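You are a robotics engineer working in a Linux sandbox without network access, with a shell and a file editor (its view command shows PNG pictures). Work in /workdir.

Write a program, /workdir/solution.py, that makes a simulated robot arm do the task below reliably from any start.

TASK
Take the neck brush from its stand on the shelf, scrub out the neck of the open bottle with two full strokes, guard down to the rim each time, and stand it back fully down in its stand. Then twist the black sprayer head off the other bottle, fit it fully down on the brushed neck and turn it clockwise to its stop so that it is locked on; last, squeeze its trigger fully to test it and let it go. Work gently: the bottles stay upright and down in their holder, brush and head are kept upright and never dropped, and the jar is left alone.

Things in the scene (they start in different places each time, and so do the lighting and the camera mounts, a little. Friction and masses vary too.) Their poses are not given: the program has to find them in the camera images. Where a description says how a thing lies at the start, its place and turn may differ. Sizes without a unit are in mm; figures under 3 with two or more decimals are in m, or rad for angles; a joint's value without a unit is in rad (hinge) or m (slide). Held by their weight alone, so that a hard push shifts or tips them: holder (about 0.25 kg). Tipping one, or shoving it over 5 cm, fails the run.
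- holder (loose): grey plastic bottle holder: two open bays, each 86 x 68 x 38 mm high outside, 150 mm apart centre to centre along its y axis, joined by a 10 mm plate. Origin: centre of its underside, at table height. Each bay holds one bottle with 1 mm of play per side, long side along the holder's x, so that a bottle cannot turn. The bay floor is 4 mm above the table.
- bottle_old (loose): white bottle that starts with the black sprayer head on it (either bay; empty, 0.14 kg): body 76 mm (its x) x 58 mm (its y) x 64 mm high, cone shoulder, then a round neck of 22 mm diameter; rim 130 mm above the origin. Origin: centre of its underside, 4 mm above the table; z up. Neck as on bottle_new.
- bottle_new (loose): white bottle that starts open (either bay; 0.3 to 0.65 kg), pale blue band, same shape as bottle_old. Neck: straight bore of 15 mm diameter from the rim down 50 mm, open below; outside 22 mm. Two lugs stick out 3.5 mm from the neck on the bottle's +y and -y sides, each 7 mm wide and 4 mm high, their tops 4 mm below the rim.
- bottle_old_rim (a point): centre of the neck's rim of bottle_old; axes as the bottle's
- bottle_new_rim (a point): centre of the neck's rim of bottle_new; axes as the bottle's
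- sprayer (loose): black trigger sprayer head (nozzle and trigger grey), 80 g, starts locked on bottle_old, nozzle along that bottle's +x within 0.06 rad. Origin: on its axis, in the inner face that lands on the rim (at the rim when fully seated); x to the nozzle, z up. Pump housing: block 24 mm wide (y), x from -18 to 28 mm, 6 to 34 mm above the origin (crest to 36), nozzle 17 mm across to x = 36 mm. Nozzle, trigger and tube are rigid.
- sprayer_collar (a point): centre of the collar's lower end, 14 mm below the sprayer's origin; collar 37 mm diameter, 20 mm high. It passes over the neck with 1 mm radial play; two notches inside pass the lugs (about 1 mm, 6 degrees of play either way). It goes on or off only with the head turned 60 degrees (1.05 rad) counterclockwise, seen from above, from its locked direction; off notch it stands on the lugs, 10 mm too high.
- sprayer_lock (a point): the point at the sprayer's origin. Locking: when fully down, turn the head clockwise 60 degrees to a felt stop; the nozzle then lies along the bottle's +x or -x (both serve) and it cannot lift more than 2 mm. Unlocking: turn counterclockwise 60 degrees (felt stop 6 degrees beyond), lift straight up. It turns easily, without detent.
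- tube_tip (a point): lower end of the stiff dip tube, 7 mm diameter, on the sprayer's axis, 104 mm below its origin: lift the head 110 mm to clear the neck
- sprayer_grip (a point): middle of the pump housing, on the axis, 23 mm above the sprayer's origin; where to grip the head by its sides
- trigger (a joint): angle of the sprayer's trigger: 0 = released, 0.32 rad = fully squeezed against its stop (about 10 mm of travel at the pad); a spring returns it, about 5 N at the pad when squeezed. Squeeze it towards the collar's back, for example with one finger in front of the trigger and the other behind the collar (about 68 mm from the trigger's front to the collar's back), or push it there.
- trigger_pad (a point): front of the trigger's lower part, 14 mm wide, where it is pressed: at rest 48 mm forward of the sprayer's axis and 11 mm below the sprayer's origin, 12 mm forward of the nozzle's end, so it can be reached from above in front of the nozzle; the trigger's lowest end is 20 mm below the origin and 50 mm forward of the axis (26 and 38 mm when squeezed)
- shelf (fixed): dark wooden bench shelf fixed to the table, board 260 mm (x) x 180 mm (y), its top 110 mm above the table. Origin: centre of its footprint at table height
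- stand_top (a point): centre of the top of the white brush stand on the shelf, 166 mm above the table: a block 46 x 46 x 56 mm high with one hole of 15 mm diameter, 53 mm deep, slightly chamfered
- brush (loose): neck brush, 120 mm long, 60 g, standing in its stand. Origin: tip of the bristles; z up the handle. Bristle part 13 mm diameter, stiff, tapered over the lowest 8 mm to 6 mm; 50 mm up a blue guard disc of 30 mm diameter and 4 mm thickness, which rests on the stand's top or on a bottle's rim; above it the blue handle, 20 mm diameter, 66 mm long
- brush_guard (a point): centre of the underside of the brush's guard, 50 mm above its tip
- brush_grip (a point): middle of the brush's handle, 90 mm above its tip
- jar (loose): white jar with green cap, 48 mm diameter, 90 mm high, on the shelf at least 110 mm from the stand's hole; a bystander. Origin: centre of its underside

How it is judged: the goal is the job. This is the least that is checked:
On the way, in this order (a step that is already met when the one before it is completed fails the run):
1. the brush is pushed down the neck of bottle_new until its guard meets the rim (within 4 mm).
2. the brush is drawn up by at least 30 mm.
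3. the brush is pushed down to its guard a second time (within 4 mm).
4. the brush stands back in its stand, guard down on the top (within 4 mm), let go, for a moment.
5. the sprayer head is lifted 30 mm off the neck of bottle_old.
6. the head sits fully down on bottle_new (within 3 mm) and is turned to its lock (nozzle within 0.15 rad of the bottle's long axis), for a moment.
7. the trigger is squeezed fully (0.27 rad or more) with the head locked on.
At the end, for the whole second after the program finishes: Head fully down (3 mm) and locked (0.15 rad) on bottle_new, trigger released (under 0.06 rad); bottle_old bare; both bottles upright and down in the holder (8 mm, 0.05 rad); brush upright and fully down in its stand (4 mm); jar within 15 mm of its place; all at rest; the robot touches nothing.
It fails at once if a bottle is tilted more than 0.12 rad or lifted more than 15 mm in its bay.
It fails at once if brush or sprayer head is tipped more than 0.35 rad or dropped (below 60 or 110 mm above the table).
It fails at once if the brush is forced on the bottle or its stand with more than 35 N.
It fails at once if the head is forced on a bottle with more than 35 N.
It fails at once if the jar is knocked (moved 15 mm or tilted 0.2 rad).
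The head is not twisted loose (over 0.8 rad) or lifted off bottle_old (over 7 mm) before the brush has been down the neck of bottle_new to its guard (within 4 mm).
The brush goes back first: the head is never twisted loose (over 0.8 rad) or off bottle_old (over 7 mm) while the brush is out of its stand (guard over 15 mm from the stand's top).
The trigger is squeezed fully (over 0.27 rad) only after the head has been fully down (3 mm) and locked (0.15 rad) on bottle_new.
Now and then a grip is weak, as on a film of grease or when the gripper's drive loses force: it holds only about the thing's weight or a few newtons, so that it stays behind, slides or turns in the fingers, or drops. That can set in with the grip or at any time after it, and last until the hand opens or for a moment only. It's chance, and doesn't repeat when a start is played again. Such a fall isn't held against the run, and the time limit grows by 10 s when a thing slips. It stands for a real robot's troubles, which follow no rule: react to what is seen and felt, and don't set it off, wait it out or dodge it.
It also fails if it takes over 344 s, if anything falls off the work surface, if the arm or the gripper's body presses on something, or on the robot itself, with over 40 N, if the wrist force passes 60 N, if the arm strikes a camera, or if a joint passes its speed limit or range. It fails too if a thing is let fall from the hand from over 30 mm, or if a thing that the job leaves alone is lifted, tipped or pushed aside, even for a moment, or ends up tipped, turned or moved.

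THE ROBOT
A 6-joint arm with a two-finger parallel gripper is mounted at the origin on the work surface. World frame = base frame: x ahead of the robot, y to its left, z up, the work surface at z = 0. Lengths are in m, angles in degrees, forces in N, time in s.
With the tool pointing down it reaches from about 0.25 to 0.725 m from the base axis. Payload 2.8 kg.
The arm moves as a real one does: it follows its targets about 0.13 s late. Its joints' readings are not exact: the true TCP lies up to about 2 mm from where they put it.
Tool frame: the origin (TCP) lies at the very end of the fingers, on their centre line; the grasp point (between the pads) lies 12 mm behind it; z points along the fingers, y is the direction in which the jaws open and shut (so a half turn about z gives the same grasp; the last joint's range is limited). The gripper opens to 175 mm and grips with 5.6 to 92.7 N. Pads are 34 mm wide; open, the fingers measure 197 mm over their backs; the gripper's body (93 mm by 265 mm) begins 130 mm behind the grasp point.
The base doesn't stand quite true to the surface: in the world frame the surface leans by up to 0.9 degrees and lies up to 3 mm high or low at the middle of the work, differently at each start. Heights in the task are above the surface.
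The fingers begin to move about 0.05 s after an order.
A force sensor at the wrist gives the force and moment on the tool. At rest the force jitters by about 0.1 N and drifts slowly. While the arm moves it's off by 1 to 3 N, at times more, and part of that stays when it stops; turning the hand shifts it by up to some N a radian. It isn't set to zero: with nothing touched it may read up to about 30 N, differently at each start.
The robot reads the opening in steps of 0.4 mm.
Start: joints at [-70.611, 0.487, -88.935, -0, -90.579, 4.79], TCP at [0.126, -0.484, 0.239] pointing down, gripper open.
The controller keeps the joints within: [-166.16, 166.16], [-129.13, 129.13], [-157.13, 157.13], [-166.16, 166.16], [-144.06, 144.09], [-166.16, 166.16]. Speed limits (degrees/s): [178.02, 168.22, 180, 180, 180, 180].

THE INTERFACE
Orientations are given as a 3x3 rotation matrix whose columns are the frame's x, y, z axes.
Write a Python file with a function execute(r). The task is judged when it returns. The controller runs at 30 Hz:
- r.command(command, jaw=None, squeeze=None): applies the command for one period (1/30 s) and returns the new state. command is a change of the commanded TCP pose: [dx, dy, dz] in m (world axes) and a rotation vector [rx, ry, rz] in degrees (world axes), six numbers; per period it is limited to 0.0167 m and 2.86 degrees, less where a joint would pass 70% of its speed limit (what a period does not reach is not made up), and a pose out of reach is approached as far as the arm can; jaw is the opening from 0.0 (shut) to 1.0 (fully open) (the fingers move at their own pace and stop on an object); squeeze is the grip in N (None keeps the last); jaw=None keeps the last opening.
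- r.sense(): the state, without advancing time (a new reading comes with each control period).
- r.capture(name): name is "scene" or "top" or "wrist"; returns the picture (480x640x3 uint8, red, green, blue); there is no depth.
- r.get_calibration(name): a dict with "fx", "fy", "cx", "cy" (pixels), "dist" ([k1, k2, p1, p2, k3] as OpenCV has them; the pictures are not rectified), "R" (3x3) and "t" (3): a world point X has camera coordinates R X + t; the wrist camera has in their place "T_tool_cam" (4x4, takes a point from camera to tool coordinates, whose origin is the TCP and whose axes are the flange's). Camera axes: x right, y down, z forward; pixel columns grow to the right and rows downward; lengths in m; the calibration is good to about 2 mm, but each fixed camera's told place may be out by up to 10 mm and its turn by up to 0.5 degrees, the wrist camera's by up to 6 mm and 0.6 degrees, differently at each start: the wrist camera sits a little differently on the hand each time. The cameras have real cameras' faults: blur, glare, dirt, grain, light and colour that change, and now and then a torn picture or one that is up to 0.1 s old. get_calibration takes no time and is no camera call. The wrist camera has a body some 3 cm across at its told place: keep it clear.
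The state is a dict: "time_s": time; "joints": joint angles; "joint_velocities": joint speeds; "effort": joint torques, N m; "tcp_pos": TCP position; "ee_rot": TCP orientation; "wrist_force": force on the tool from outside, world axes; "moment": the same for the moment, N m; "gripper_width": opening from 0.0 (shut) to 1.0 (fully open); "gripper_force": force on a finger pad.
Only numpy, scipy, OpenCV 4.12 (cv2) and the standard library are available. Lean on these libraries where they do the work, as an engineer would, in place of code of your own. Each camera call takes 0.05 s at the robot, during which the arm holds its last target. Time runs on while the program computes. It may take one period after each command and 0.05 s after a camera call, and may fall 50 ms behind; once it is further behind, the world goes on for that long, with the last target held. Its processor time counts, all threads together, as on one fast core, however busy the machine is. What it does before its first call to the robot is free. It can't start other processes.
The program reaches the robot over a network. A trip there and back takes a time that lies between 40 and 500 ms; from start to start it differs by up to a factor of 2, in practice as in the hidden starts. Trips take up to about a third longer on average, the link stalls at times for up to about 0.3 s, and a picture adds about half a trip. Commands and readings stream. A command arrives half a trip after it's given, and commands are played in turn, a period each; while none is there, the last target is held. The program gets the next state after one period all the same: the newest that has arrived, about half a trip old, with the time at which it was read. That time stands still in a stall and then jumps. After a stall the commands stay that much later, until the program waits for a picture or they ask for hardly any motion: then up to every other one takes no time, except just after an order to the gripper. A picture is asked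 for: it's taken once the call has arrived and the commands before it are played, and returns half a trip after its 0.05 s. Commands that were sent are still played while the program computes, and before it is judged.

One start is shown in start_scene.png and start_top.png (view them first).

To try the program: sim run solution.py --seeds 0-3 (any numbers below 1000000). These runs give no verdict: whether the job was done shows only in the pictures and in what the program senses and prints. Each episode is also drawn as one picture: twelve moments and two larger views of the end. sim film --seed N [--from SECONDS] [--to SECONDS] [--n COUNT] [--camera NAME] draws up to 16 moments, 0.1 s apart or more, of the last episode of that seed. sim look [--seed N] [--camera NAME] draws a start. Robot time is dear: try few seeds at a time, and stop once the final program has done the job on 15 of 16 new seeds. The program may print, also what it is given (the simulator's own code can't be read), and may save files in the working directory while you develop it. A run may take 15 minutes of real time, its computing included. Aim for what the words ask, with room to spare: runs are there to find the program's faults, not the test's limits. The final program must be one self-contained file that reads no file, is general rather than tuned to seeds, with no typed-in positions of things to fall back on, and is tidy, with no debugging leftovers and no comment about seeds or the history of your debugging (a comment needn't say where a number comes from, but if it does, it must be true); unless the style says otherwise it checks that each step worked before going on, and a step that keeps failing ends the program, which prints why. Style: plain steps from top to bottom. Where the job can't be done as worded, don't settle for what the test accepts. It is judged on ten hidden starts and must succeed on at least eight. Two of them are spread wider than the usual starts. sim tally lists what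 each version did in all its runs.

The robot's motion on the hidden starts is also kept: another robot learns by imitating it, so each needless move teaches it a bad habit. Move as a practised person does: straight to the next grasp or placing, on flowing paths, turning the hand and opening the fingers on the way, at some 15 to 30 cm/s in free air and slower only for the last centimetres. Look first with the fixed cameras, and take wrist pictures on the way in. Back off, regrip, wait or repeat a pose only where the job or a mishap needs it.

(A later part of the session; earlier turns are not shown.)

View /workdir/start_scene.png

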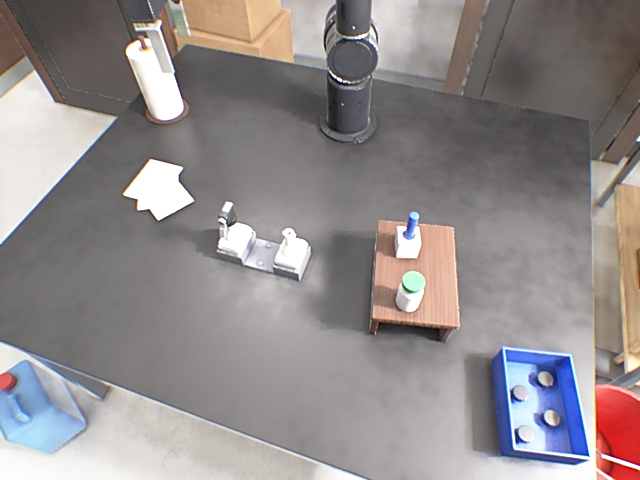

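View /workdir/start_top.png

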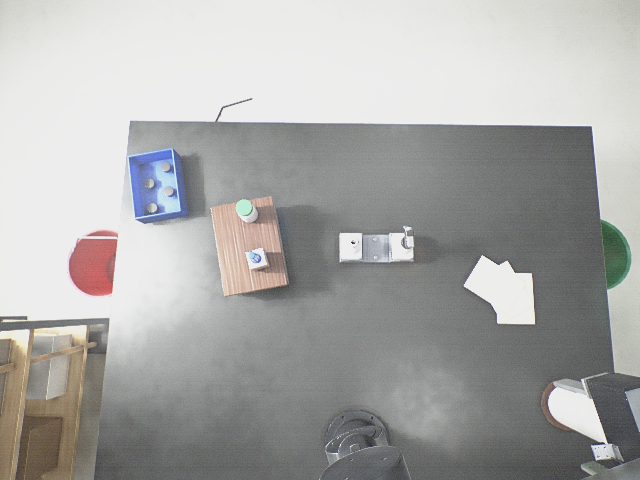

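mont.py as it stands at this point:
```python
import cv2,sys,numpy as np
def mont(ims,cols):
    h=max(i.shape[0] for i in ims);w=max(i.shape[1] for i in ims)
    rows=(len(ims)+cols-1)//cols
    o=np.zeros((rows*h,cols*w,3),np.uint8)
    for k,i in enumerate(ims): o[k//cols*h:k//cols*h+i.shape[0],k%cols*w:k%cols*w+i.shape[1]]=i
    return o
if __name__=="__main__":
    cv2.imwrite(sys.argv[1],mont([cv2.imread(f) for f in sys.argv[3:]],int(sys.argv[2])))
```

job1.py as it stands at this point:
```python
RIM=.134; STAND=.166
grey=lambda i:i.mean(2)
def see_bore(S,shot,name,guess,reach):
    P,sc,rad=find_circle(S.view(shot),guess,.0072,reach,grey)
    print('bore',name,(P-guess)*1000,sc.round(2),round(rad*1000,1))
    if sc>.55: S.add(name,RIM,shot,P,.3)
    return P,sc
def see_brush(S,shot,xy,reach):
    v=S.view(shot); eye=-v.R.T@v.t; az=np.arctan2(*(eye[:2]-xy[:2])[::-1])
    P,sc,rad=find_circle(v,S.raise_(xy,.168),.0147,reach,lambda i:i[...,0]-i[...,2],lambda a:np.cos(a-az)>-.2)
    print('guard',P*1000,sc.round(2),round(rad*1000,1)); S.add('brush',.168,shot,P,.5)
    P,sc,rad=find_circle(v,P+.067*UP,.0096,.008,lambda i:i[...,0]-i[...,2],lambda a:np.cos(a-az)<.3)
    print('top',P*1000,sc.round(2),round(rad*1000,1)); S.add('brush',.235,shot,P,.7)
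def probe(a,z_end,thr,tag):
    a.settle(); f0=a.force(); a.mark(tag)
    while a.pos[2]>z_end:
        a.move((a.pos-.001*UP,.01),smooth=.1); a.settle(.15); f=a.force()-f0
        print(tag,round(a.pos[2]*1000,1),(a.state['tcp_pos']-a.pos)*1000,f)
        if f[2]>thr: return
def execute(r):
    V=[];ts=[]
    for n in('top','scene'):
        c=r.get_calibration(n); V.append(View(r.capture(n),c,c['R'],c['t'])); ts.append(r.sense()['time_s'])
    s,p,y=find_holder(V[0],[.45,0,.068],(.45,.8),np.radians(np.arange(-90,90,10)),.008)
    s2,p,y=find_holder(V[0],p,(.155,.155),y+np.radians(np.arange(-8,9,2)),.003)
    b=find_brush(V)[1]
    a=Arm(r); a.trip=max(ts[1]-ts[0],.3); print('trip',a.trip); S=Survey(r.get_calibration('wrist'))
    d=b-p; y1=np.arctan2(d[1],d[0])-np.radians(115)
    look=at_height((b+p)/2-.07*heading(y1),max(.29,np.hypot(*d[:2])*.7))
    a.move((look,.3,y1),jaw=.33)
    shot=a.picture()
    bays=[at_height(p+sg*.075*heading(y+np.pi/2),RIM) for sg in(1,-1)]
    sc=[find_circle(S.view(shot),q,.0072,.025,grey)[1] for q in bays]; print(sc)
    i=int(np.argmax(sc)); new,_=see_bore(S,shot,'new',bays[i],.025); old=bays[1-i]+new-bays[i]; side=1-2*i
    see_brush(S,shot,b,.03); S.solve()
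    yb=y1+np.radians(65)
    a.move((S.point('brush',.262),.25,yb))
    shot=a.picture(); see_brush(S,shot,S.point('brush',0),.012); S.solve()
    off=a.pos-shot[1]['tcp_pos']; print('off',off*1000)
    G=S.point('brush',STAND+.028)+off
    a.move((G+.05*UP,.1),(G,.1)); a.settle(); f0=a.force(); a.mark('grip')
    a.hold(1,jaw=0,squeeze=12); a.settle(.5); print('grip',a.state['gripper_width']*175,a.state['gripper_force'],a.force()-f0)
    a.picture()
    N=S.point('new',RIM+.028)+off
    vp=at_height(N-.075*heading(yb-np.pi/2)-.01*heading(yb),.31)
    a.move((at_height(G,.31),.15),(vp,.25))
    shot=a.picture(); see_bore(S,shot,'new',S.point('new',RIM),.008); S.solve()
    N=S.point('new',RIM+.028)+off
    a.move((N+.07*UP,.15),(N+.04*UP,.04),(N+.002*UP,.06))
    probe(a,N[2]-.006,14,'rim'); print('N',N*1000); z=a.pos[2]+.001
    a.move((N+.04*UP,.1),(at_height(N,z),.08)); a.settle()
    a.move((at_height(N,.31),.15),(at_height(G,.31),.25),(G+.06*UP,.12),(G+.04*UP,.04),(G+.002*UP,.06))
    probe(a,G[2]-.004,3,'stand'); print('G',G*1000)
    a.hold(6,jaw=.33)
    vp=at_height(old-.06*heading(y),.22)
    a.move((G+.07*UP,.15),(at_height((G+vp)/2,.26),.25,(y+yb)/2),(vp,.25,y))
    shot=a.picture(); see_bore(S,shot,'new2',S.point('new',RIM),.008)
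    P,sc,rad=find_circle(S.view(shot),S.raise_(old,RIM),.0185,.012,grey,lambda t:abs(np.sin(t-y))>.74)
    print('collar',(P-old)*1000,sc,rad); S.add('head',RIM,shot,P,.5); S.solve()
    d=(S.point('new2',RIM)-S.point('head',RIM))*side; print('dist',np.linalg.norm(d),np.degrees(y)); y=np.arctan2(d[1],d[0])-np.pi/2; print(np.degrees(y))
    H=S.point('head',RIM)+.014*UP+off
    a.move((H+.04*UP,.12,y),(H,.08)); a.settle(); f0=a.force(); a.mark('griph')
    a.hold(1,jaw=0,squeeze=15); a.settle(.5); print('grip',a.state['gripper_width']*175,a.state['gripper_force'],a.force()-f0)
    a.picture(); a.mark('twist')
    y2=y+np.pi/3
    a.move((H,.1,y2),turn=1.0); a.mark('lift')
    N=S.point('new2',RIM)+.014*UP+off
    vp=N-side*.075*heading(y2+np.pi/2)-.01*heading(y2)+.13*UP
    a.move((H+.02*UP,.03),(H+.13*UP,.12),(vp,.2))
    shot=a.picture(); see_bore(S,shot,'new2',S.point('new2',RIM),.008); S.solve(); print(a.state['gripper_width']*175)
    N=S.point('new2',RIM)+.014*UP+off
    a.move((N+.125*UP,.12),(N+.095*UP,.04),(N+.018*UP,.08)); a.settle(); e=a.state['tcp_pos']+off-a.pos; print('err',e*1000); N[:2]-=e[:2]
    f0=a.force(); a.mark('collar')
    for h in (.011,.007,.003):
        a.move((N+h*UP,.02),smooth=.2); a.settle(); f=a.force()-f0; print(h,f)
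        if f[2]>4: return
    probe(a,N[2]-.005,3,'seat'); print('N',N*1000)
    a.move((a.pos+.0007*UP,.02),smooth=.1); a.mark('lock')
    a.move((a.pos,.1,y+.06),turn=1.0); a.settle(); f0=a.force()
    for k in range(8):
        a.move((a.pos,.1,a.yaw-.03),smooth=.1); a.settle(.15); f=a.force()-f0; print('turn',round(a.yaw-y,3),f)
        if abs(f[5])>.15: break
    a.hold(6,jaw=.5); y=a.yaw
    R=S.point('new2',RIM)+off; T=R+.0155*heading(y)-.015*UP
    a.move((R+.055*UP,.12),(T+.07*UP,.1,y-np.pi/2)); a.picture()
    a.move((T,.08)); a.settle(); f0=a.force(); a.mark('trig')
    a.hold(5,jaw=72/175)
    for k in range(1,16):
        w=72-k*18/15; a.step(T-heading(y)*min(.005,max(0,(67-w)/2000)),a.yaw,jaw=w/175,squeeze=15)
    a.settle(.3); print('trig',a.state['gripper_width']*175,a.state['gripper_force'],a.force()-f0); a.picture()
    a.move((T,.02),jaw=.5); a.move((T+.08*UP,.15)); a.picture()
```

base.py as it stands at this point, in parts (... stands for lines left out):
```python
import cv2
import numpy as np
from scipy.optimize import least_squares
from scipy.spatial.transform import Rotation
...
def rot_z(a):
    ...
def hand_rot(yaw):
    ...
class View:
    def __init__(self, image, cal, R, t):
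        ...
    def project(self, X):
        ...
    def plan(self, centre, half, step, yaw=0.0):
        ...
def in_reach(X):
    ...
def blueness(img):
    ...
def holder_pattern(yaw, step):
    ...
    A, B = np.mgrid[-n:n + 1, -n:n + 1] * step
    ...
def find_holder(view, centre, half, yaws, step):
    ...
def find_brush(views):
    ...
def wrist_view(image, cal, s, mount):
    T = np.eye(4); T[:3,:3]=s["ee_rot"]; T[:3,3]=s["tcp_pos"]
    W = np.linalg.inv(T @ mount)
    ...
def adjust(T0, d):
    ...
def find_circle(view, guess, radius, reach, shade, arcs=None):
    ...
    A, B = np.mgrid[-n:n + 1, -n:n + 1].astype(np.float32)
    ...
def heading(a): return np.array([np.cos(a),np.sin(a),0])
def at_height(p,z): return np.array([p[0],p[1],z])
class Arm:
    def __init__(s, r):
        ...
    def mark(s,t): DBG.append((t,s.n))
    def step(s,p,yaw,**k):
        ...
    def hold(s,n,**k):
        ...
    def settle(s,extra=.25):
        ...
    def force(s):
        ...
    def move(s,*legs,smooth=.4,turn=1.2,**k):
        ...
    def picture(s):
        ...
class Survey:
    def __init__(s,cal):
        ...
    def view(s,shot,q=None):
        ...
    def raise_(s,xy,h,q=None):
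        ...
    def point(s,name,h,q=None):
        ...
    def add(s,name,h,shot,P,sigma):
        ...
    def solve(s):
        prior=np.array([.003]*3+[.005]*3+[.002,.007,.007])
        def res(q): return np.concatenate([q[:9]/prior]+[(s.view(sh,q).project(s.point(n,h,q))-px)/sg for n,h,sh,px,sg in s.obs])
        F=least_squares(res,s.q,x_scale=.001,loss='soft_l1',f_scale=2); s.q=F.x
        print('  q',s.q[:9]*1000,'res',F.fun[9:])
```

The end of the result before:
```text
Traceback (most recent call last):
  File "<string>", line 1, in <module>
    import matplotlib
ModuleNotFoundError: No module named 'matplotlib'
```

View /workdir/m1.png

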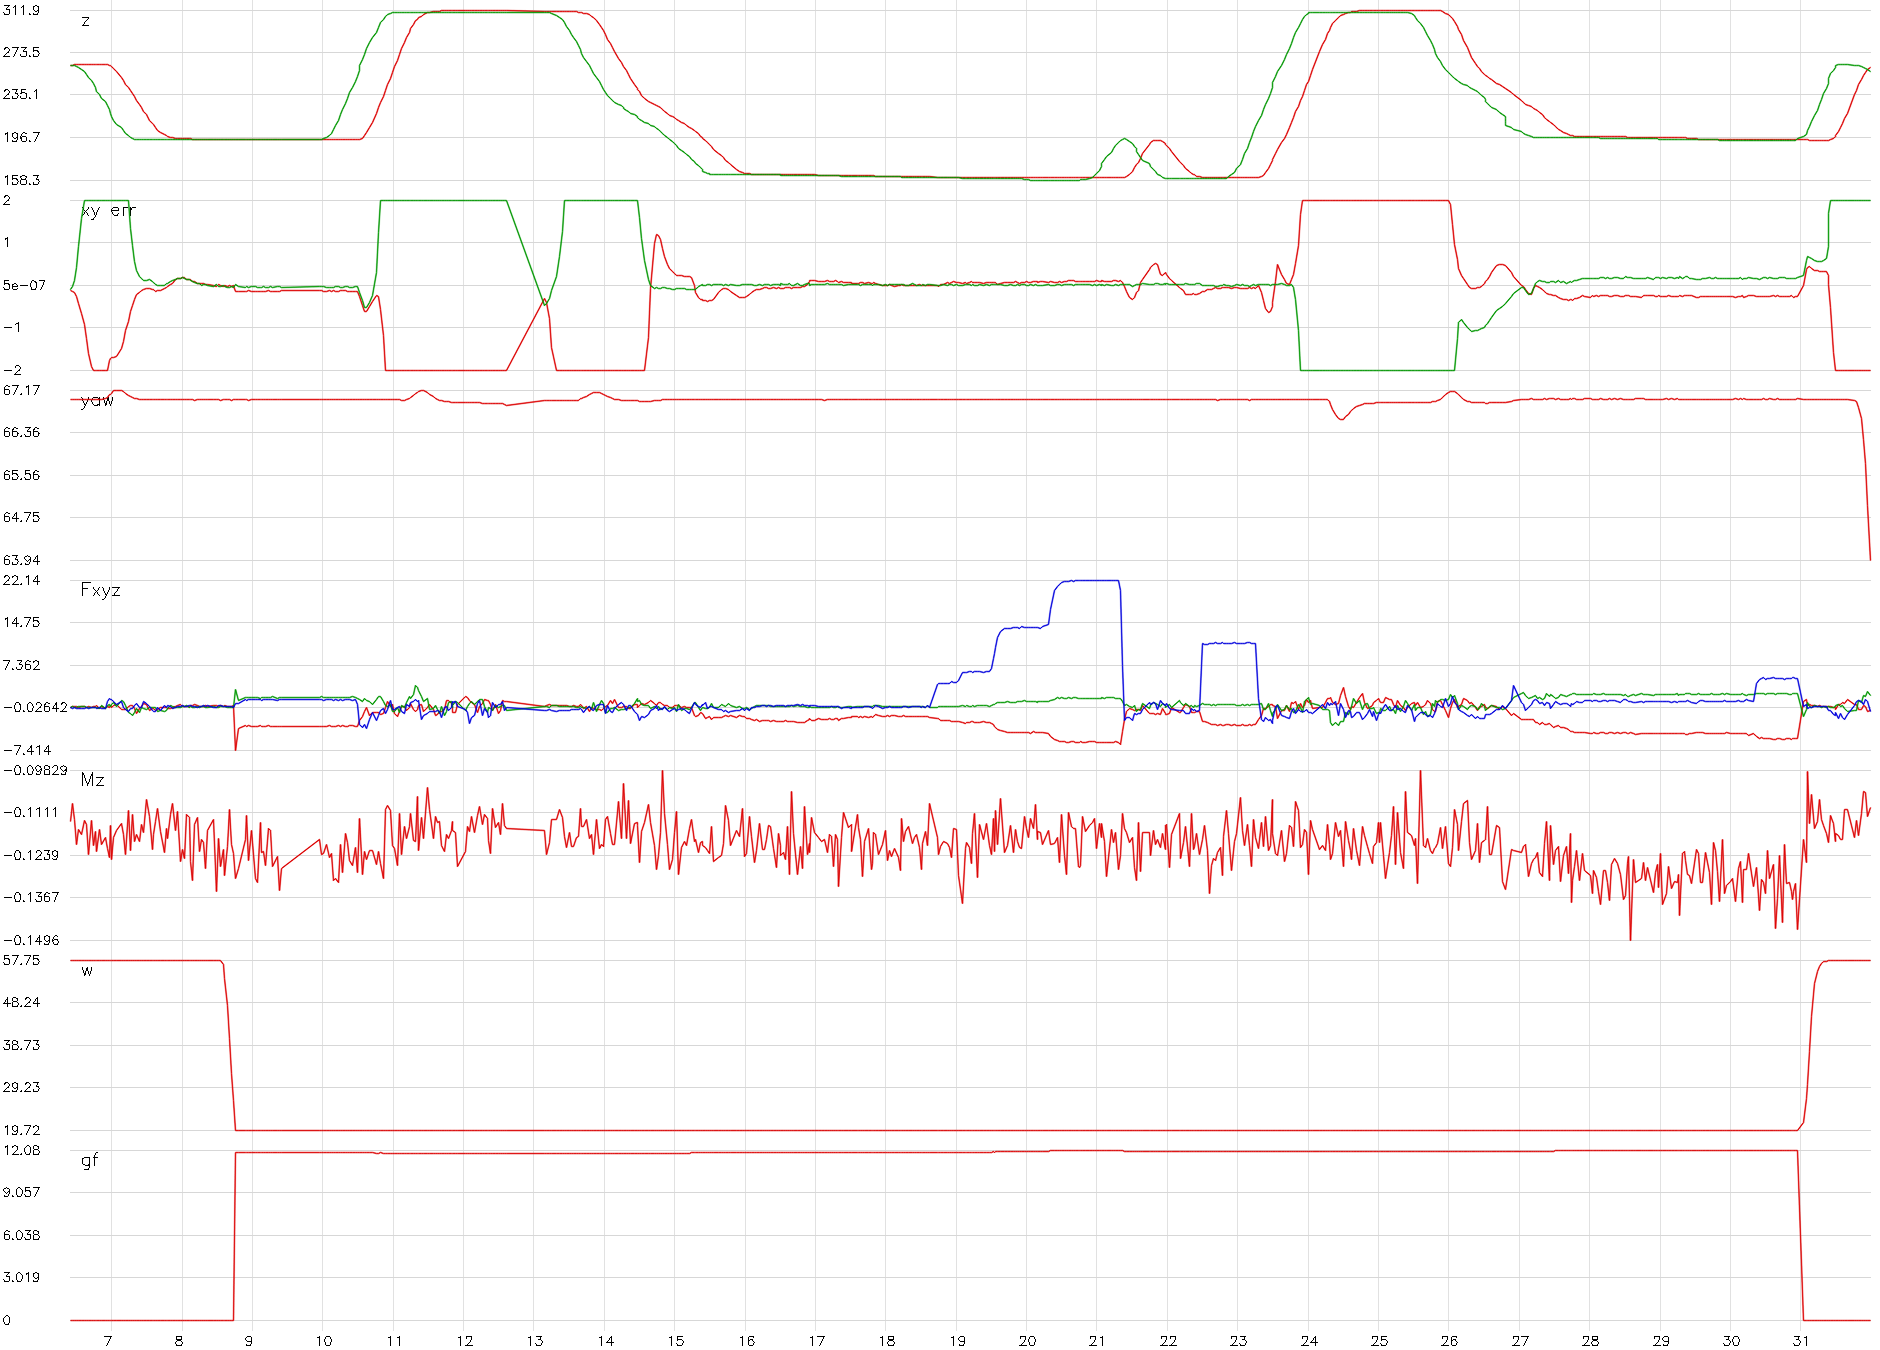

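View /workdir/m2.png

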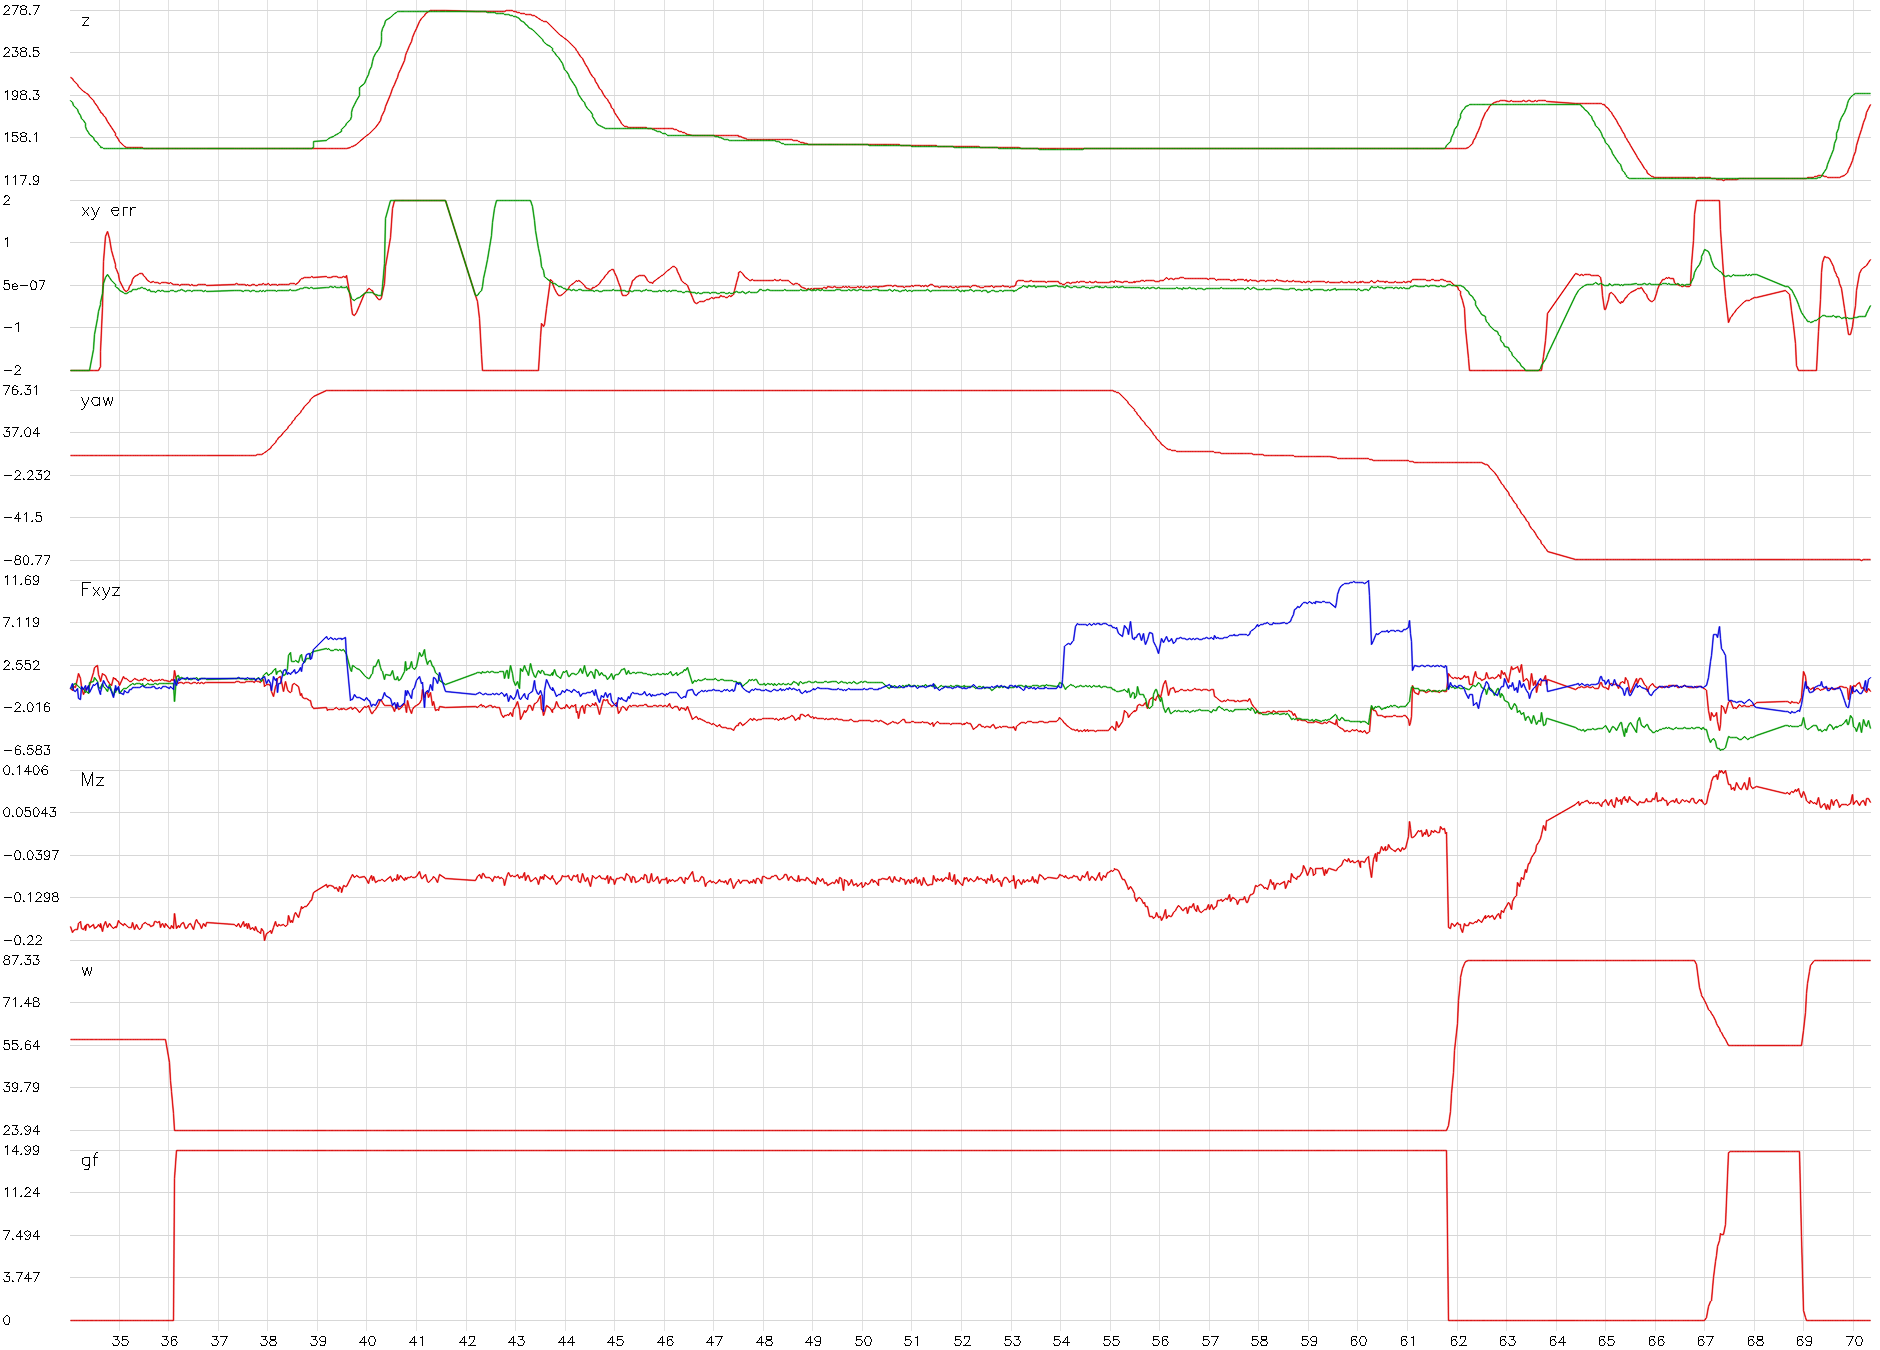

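```bash
cd /workdir; python3 - <<'E'
s=open('job1.py').read()
s=s.replace("S=Survey(r.get_calibration('wrist'))","S=Survey(r.get_calibration('wrist')); S.T0=adjust(S.T0,np.array([.00199,.00295,-.00096,*np.radians([-.31,.11,-.1])]))")
s=s.replace("squeeze=12","squeeze=6").replace("probe(a,N[2]-.006,14,'rim')","probe(a,N[2]-.006,24,'rim')")
i=s.index("    f0=a.force(); a.mark('collar')")
s=s[:i].replace("squeeze=15","squeeze=10")+'''
    f0=a.force()
    for ax in (0,np.pi/2):
      for d in (2,-2,3,-3,4,-4):
        M=N+d*.001*heading(y2+ax); a.move((M+.018*UP,.02),smooth=.2); out=[]
        for h in (.012,.0085):
            a.move((M+h*UP,.012),smooth=.2); a.settle(); f=(a.force()-f0)[:3]@rot_z(y2); out.append(f)
            if f[2]>8: break
        print(ax,d,*out); a.move((M+.018*UP,.03),smooth=.2)
    for dy in (.08,-.08,.13,-.13,.2,-.2):
        a.move((N+.018*UP,.02,y2+dy),smooth=.2); a.move((N+.0075*UP,.012),smooth=.2); a.settle(); print('yaw',dy,a.force()-f0); a.move((N+.018*UP,.03),smooth=.2)
'''
open('job2.py','w').write(s)
E
sed 's/prior=np.array(\[.003\]\*3+\[.005\]\*3/prior=np.array([.0001]*3+[.0002]*3/' base.py > b2.py; sed 's#d/r_#d/x_#' rec.py > r2.py; cat b2.py job2.py r2.py > t.py; sim run t.py --seeds 1
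```

```text
seed 1: ran (105.07 s, 0.13 s of it while the program computed)
  peaks (forces smoothed over 0.04 s; joint_speed as a share of its limit): {'wrist_N': 20.65, 'joint_speed': 0.36}
  printed:
    key 119161
    trip 0.41670000000000007
    [np.float32(0.48355573), np.float32(0.9135581)]
    bore new [ 12.42 -13.65   0.  ] 0.91 7.0
    guard [416.88 333.23 168.  ] 0.87 14.7
    top [417.81 332.93 235.  ] 0.92 9.4
      q [ 0.   -0.   -0.   -0.    0.   -0.   -0.35 -3.53  0.12] res [-0.    0.    0.22 -0.59 -0.25  0.71]
    guard [415.43 330.4  167.97] 0.88 14.6
    top [416.62 330.36 234.97] 0.9 9.2
      q [-0.02  0.05  0.   -0.06 -0.02 -0.04  1.55 -7.91  4.35] res [-0.    0.    0.53  1.21 -0.02  2.01  1.73 -1.66  0.46 -0.09]
    off [ 0.22  0.09 -0.04]
    grip 19.718760717960443 5.960443258518353 [-0.    0.04 -0.64  0.01 -0.01  0.  ]
    bore new [-1.16 -1.79  0.  ] 0.93 7.2
      q [-0.01  0.14  0.   -0.19 -0.   -0.01  0.54 -9.76  6.51] res [ 1.18  2.05  0.42  1.2   0.18  1.77  1.41 -1.78  0.54 -0.06  1.1  -3.25]
    rim 162.3 [ 0.09 -0.01  1.24] [-1.56  0.38  8.59  0.15  0.45 -0.  ]
    rim 161.3 [ 0.11 -0.03  1.4 ] [-1.36  0.99  8.28  0.25  0.44 -0.01]
    rim 160.3 [ 0.11 -0.    1.6 ] [-1.37  1.05  8.64  0.3   0.47 -0.02]
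    rim 159.3 [ 0.11 -0.02  1.82] [-1.54  1.1   8.84  0.34  0.5  -0.02]
    rim 158.3 [ 0.15 -0.02  2.  ] [-1.47  1.29  8.15  0.36  0.52 -0.02]
    rim 157.3 [ 0.14 -0.02  1.95] [-1.65  1.45  8.64  0.4   0.52 -0.01]
    rim 156.3 [ 0.11 -0.    1.96] [-1.66  1.45  8.89  0.42  0.55 -0.02]
    rim 155.3 [ 0.13 -0.01  1.97] [-1.6   1.57  7.89  0.4   0.55 -0.02]
    rim 154.3 [0.08 0.02 1.94] [-1.58  1.68  8.45  0.44  0.58 -0.02]
    N [579.21 -25.86 161.25]
    stand 198.4 [-0.06 -0.1   0.21] [-0.29  0.17  0.04  0.05  0.09 -0.01]
    stand 197.4 [-0.04 -0.07  0.31] [-0.32  0.19  0.06  0.07  0.09  0.  ]
    stand 196.4 [-0.06 -0.09  0.2 ] [-0.35  0.19  0.01  0.07  0.11  0.  ]
    stand 195.4 [-0.04 -0.06  0.15] [-0.23  0.19  0.08  0.09  0.11 -0.01]
    stand 194.4 [-0.06 -0.07  0.25] [-0.38  0.34  0.12  0.09  0.13 -0.  ]
    stand 193.4 [-0.05 -0.06  0.17] [-0.31  0.29  0.06  0.12  0.13 -0.  ]
    stand 192.4 [-0.06 -0.07  0.28] [-0.33  0.41  0.15  0.11  0.16 -0.  ]
    G [417.39 331.48 197.4 ]
    bore new2 [-0.67 -1.66  0.  ] 0.89 7.2
    collar [-0.9  -1.55  0.62] 0.88281095 0.018813644083810418
      q [-0.01  0.14  0.   -0.19 -0.   -0.01  0.54 -9.76  6.51] res [ 1.18  2.05  0.42  1.2   0.18  1.77  1.41 -1.78  0.54 -0.06  1.1  -3.25  0.   -0.    0.   -0.  ]
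    dist 0.1510598476402924 16.0
    15.82830470644017
    grip 23.94420944323768 9.987199008464813 [-0.04  0.07  0.53  0.02 -0.03  0.  ]
    bore new2 [1.04 0.41 0.  ] 0.93 7.2
      q [ 0.02  0.08  0.   -0.12  0.04 -0.02  1.3  -8.19  4.67] res [ 1.4   1.8   0.51  1.23  0.02  1.98  1.68 -1.67  0.48 -0.09  0.84 -4.03  0.09 -1.46 -0.    0.   -1.67  0.62]
    23.94420944323768
    err [0.41 0.01 0.51]
    0 2 [-1.87  0.87  0.12] [-2.45  0.96  0.46]
    0 -2 [ 1.65 -0.12  0.19] [2.35 0.92 0.21]
    0 3 [-0.46  1.39  8.82]
    0 -3 [-0.59  2.04  8.15]
    0 4 [-0.13  2.04 12.08]
    0 -4 [0.64 2.33 9.11]
    1.5707963267948966 2 [-0.06 -0.53 -0.19] [-0.6  -1.61  0.3 ]
    1.5707963267948966 -2 [ 1.06  2.22 13.19]
    1.5707963267948966 3 [-0.24 -1.43  0.15] [-0.72 -1.4   0.34]
    1.5707963267948966 -3 [ 0.52  3.02 13.32]
    1.5707963267948966 4 [-0.27  1.77  7.06] [ 0.16 -1.52  0.17]
    1.5707963267948966 -4 [ 0.19  3.31 12.43]
    yaw 0.08 [-0.26 -0.03 -0.16 -0.01 -0.01  0.02]
    yaw -0.08 [ 0.37  0.04 -0.1   0.01  0.   -0.02]
    yaw 0.13 [ 0.43 -0.19  0.21  0.06 -0.25  0.01]
    yaw -0.13 [ 0.55 -0.05  0.06 -0.    0.02 -0.02]
    yaw 0.2 [-0.63 -0.12  5.93 -0.04  0.06  0.02]
    yaw -0.2 [ 0.48  0.05  6.25  0.14  0.14 -0.01]
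seed 1 drawn, picture: /workdir/pics/film_24_1.png
1 run
```

```bash
cd /workdir; cat > fing.py <<'E'
import pickle,glob,time,sys
exec(open('base.py').read())
from scipy.ndimage import map_coordinates
from mont import mont
np.set_printoptions(precision=2,suppress=True,linewidth=170)
G0=np.array([.017,.011,.0125,.0,.0165,-.0165,-.001,-.078,.0,.0,.003])
def edges(h,G):
    xf,y0,y1,yp,xp,xb,zt,zp,ztip,yb,ym=G
    E=[((xf,y0+(y1-y0)*.05,-.006),(xf,(y0+y1)/2,-.06)),((xf,(y0+y1)/2,-.06),(xf,y1,-.12)),
       ((xp-.002,yp,zt),(xb+.002,yp,zt)),((xb,yb,-.004),(xb,yb,zp+.01)),((xp-.002,ym,zp),(xb+.004,ym,zp)),((xf,.004,ztip),(xf,.0102,ztip))]
    E=np.array(E)+[0,h,0]
    return np.r_[E,E*[1,-1,1]]
def tv(im,cal,T):
    W=np.linalg.inv(T); return View(im,cal,W[:3,:3],W[:3,3])
def shots():
    S={}
    for f in sorted(glob.glob('d/w_*')):
        D=pickle.load(open(f,'rb')); S.setdefault(f[4:-4],[]).extend((s[1],s[2]) for s in D['shots']); cal=D['cal']
    for f in sorted(glob.glob('d/r_*')):
        D=pickle.load(open(f,'rb')); S.setdefault(f[4:-4],[]).extend((s[1],s[2]) for s in D['pics'] if s[0]=='wrist')
    return S,cal
if __name__=='__main__':
    S,cal=shots(); ba=pickle.load(open('d/ba.pkl','rb')); o=[]
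    for k in S:
        T=adjust(np.array(cal['T_tool_cam']),ba[f'd/w_{k}.pkl'])
        im,s=S[k][1]; v=tv(im,cal,T)
        c=cv2.resize(im[250:390,140:420,::-1],None,fx=6,fy=6,interpolation=cv2.INTER_CUBIC)
        for e in edges(s['gripper_width']*.0875,G0):
            for u in np.linspace(0,1,7):
                p=(v.project(e[0]+u*(e[1]-e[0]))-[140,250]+.5)*6-.5; cv2.circle(c,tuple(p.round().astype(int)),2,(0,0,255),-1)
        o.append(c)
    cv2.imwrite('m1.png',mont(o[:2],1))
E
python3 fing.py
```

View /workdir/m1.png

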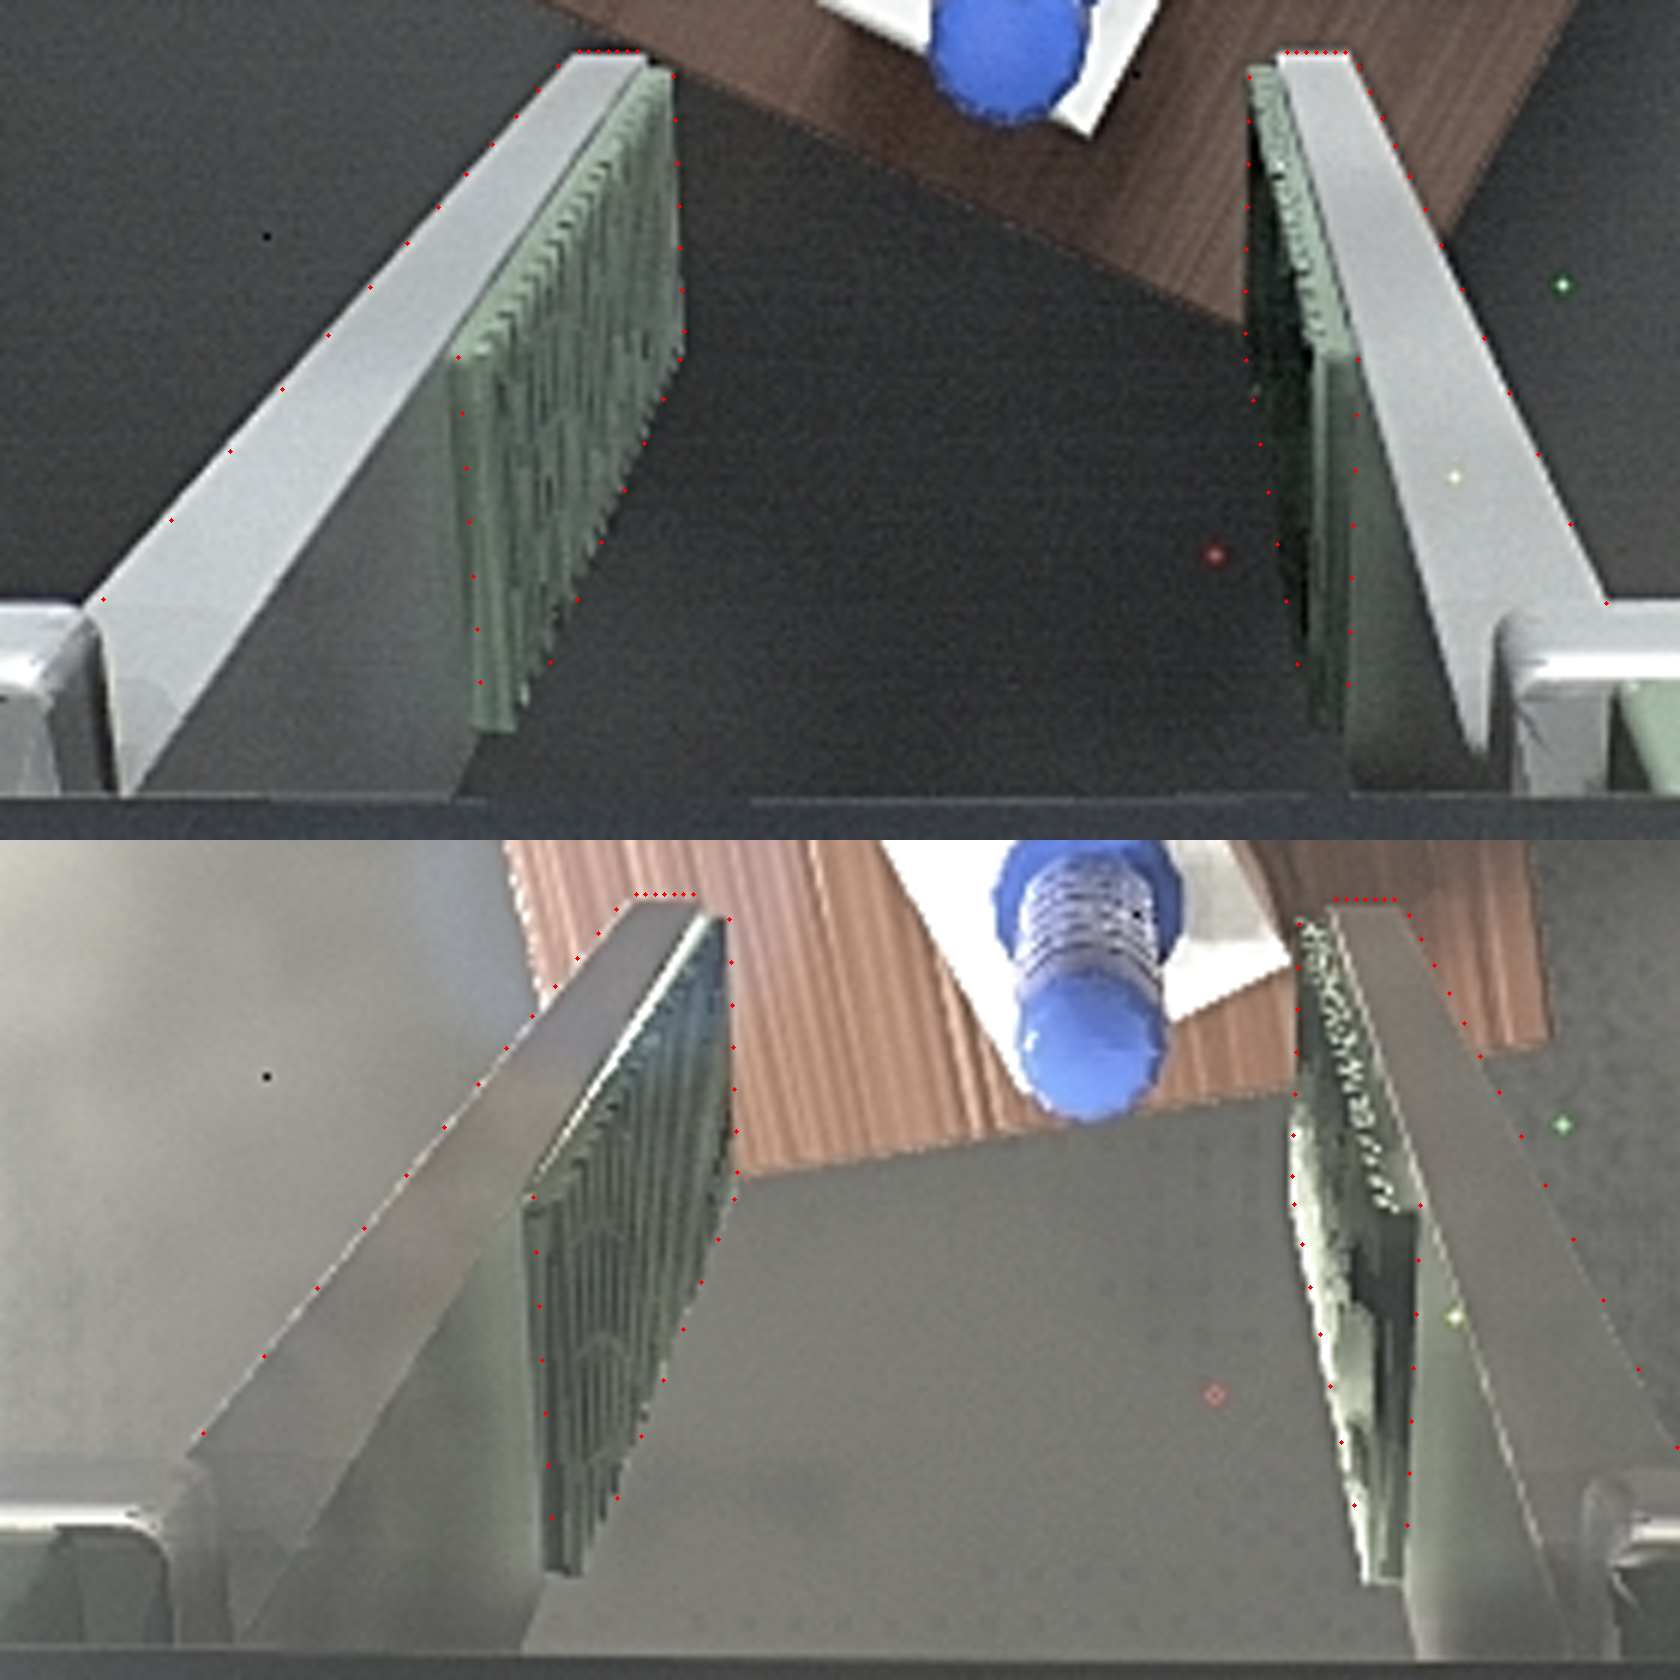

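```bash
cd /workdir; cat > fing2.py <<'E'
exec(open('fing.py').read().split("if __name__")[0])
def pieces(h,G):
    E=edges(h,G)
    u=np.linspace(0,1,12)[:,None]
    return E[:,None,0]+u*(E[:,None,1]-E[:,None,0])
def normals(px):
    d=px[:,-1]-px[:,0]; return np.c_[-d[:,1],d[:,0]]/np.linalg.norm(d,axis=1)[:,None]
def strength(f,px,n,offs):
    p=(px[:,None]+n[:,None,None]*offs[None,:,None,None]).astype('f4')
    prof=cv2.remap(f,p.reshape(-1,p.shape[2],2),None,cv2.INTER_CUBIC,borderMode=cv2.BORDER_REPLICATE).reshape(*p.shape[:3],3)
    g=np.gradient(prof,offs,axis=1).reshape(len(px),len(offs),3,-1,3).mean(3)
    return np.linalg.norm(g,axis=3).mean(2)
def coarse(im,s,cal,T0,G):
    f=cv2.GaussianBlur(im.astype('f4'),(0,0),1.0); v=tv(im,cal,T0); P=pieces(s['gripper_width']*.0875,G)
    gx,gy=cv2.Sobel(f,-1,1,0,scale=1/8),cv2.Sobel(f,-1,0,1,scale=1/8)
    n=normals(v.project(P))
    a=np.arange(-.008,.0081,.0005); C=np.stack(np.meshgrid(a,a,[-.005,-.0025,0,.0025,.005]),-1).reshape(-1,3)
    tot=0
    for p,(nx,ny) in zip(P,n):
        px=v.project(p-C[:,None]).astype('f4')
        g=cv2.remap(gx*nx+gy*ny if 0 else cv2.addWeighted(gx,nx,gy,ny,0),px,None,cv2.INTER_LINEAR)
        m=np.linalg.norm(g.reshape(len(C),3,-1,3).mean(2),axis=2)
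        tot=tot+(m/(m+6)).mean(1)
    return C,tot/len(P)
def observe(im,s,cal,T,G):
    f=cv2.GaussianBlur(im.astype('f4'),(0,0),.7); v=tv(im,cal,T); P=pieces(s['gripper_width']*.0875,G); px=v.project(P); n=normals(px)
    offs=np.arange(-2.5,2.51,.1); m=strength(f,px,n,offs); i=m.argmax(1); pk=m.max(1)
    w=np.minimum(pk/15,1)*(abs(offs[i])<2.3)
    return s['gripper_width']*.0875,px[:,6]+n*offs[i][:,None],n,w
def fres(ob,cal,T,G):
    h,px,n,w=ob; return w*((tv(None,cal,T).project(pieces(h,G)[:,6])-px)*n).sum(1)/.3
if __name__=='__main__':
    S,cal=shots(); T0=np.array(cal['T_tool_cam']); ba=pickle.load(open('d/ba.pkl','rb'))
    G=G0.copy(); Q={k:ba[f'd/w_{k}.pkl'][:6] for k in S}; K=list(S)
    use={k:[x for x in S[k] if abs(x[1]['gripper_width']*175-59)<3 and x[1]['gripper_force']<1 or x[1]['gripper_width']>.45] for k in K}
    for it in range(3):
        O={k:[observe(im,s,cal,adjust(T0,Q[k]),G) for im,s in use[k]] for k in K}
        def res(x):
            g=x[:11]; r=[(g-G0)/np.array([1,1,3,1,.3,.3,1,3,.1,1,1])/.001]
            for j,k in enumerate(K):
                q=x[11+6*j:17+6*j]; b=ba[f'd/w_{k}.pkl']; r+=[q/np.array([.003]*3+[.005]*3),[(q[0]+.3*q[4]+.27*q[2]-(b[0]+.3*b[4]+.27*b[2]))/.0004]]+[fres(o,cal,adjust(T0,q),g)/2 for o in O[k]]
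            return np.concatenate(r)
        F=least_squares(res,np.r_[G,*[Q[k] for k in K]],x_scale=.001,loss='soft_l1'); G=F.x[:11]; Q={k:F.x[11+6*j:17+6*j] for j,k in enumerate(K)}
    print('G',G*1000); pickle.dump(G,open('d/G.pkl','wb'))
    eff=lambda q:np.array([q[0]+.33*q[4]+.25*q[2],q[1]-.33*q[3]-.08*q[5]])*1000
    for k in K:
        print(k,Q[k]*1000,eff(Q[k]),'BA',ba[f'd/w_{k}.pkl'][:6]*1000,eff(ba[f'd/w_{k}.pkl']))
        print(np.mean([abs(fres(o,cal,adjust(T0,Q[k]),G)) for o in O[k]],0))
        for im,s in use[k]:
            t=time.time(); C,sc=coarse(im,s,cal,T0,G); q=np.r_[C[sc.argmax()],0,0,0]; c=q[:3].copy()
            sec=sc[np.linalg.norm((C-c)*[.5,1,0],axis=1)>.002].max()
            for it in range(2):
                o=observe(im,s,cal,adjust(T0,q),G)
                q=least_squares(lambda q:np.r_[q/np.array([.003]*3+[.005]*3),fres(o,cal,adjust(T0,q),G)],q,x_scale=.001,loss='soft_l1').x
            print('   ',round(s['gripper_width']*175),c*1000,round(float(sc.max()),2),round(float(sec),2),q*1000,eff(q),round(time.time()-t,2))
E
python3 fing2.py
```

```text
G [ 16.59  10.47  12.78  -0.15  16.5  -15.96  -0.97 -79.74   0.01  -0.1    2.84]
119161 [ 1.23  3.99  0.21 -3.38  2.1   3.35] [1.97 4.84] BA [ 1.99  2.95 -0.96 -5.47  1.84 -1.78] [2.36 4.9 ]
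[0.81 0.61 1.67 0.76 1.83 0.34 0.67 0.4  0.76 1.31 0.31 0.93]
    61 [2.  4.5 0. ] 0.68 0.53 [ 0.98  3.51  0.68 -5.31  2.7   2.07] [2.04 5.1 ] 0.09
    61 [1.5 4.  2.5] 0.78 0.56 [ 1.42  4.18  0.65 -2.66  0.64  3.98] [1.79 4.74] 0.08
    61 [2.  4.5 0. ] 0.68 0.47 [1.79 4.82 0.23 0.76 0.28 3.74] [1.93 4.27] 0.08
    61 [1.5 4.  2.5] 0.65 0.53 [ 1.47  3.59  0.69 -4.33  0.58  0.9 ] [1.83 4.95] 0.08
    61 [1.5 4.  0. ] 0.8 0.58 [ 0.92  4.43 -0.25 -2.48  3.55  6.28] [2.03 4.75] 0.08
    61 [1.5 4.5 0. ] 0.7 0.49 [ 0.99  3.75  0.15 -4.93  3.16  3.15] [2.07 5.12] 0.08
    61 [1.5 4.5 0. ] 0.87 0.59 [ 1.37  3.91 -0.07 -3.66  1.75  1.5 ] [1.93 4.99] 0.08
    58 [1.5 4.5 0. ] 0.8 0.52 [ 1.24  3.72  0.05 -4.03  2.11  1.28] [1.95 4.95] 0.08
    58 [1.5 4.5 0. ] 0.85 0.61 [ 0.67  4.31  0.03 -3.07  4.52  6.97] [2.17 4.76] 0.07
    58 [1.5 4.  0. ] 0.71 0.52 [ 1.24  3.53  0.25 -3.39  1.6  -0.45] [1.83 4.69] 0.08
    87 [2.  4.5 0. ] 0.76 0.61 [ 0.99  4.15  0.34 -3.96  3.21  5.77] [2.14 4.99] 0.08
    87 [2.  4.5 0. ] 0.74 0.61 [ 0.9   3.49  0.06 -7.23  3.68  4.74] [2.13 5.5 ] 0.08
78372 [ 3.67 -0.79 -1.82  1.84 -0.54 -5.09] [ 3.03 -0.98] BA [ 3.28 -1.1  -3.28  1.76  1.63 -5.78] [ 3.   -1.22]
[0.75 0.55 0.42 0.91 0.25 0.86 1.37 1.6  0.43 1.07 0.23 0.74]
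    61 [ 3.5 -0.5 -2.5] 0.67 0.55 [ 4.3  -1.2  -1.56  1.2  -2.2  -7.88] [ 3.19 -0.96] 0.08
    61 [ 3.5 -1.  -2.5] 0.71 0.57 [ 4.02 -0.64 -1.68  0.68 -2.1  -0.62] [ 2.91 -0.82] 0.08
    61 [ 3.5 -1.  -2.5] 0.76 0.52 [ 3.44 -0.57 -1.4   2.17 -0.5  -2.79] [ 2.92 -1.06] 0.08
    61 [ 3.5 -0.5 -2.5] 0.59 0.47 [ 3.46 -1.08 -1.7   0.54 -0.2  -6.63] [ 2.97 -0.72] 0.07
    61 [ 3.5 -0.5 -2.5] 0.79 0.55 [ 3.28 -0.4  -1.9   2.32  0.4  -1.74] [ 2.93 -1.03] 0.07
    61 [ 4.  -0.5 -2.5] 0.61 0.47 [ 4.35 -0.63 -1.91  1.63 -2.28 -3.23] [ 3.12 -0.91] 0.08
    61 [ 3.5 -0.5 -2.5] 0.64 0.48 [ 3.34 -0.44 -2.01  2.41  0.78 -2.79] [ 3.09 -1.01] 0.07
92820 [  1.77  -2.93   0.52 -10.85   3.83   3.82] [3.17 0.35] BA [ 2.02 -1.31  0.95 -3.16  5.03 -5.3 ] [3.92 0.16]
[1.06 0.51 0.8  2.42 0.65 1.49 1.72 1.85 0.37 1.75 0.39 1.  ]
    61 [ 2.  -1.5  2.5] 0.67 0.59 [ 1.19 -1.89 -0.29 -9.85  5.63 12.2 ] [2.97 0.39] 0.08
    61 [ 2.5 -1.5  2.5] 0.75 0.61 [  1.93  -3.22   0.38 -12.19   4.35   3.21] [3.46 0.55] 0.08
    61 [ 2.  -1.   2.5] 0.83 0.58 [  1.54  -2.96   0.67 -10.83   3.03   3.03] [2.71 0.38] 0.07
    61 [ 3. -1.  0.] 0.71 0.51 [  1.46  -3.11   0.15 -10.31   6.25  -0.31] [3.56 0.32] 0.08
    61 [ 2.5 -1.   2.5] 0.59 0.49 [ 1.87 -2.4   0.41 -8.57  2.34  4.34] [2.75 0.08] 0.08
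    61 [ 3.5 -1.   0. ] 0.7 0.54 [  2.37  -2.93   0.73 -11.33   2.47   4.71] [3.37 0.44] 0.09
    61 [ 2.5 -1.5  2.5] 0.69 0.52 [ 2.11 -2.69  1.06 -8.71  2.35  2.56] [ 3.15 -0.02] 0.08
    58 [ 3.  -1.5  0. ] 0.69 0.58 [  2.48  -3.29   0.58 -11.91   1.97   2.27] [3.28 0.46] 0.08
    58 [ 2.  -1.   2.5] 0.82 0.59 [  1.4   -2.95   0.16 -10.95   4.12   2.23] [2.8  0.49] 0.08
    58 [ 2.  -1.5  2.5] 0.64 0.56 [  2.68  -2.89   0.95 -11.84  -1.01   6.12] [2.58 0.53] 0.09
    87 [ 2.5 -1.5  2.5] 0.63 0.5 [ 1.25 -1.08  0.94 -4.4   6.54 11.92] [ 3.64 -0.58] 0.08
    87 [ 2.5 -1.5  2.5] 0.66 0.47 [ 1.81 -1.87  1.1  -5.46  3.5   5.65] [ 3.23 -0.52] 0.08
```

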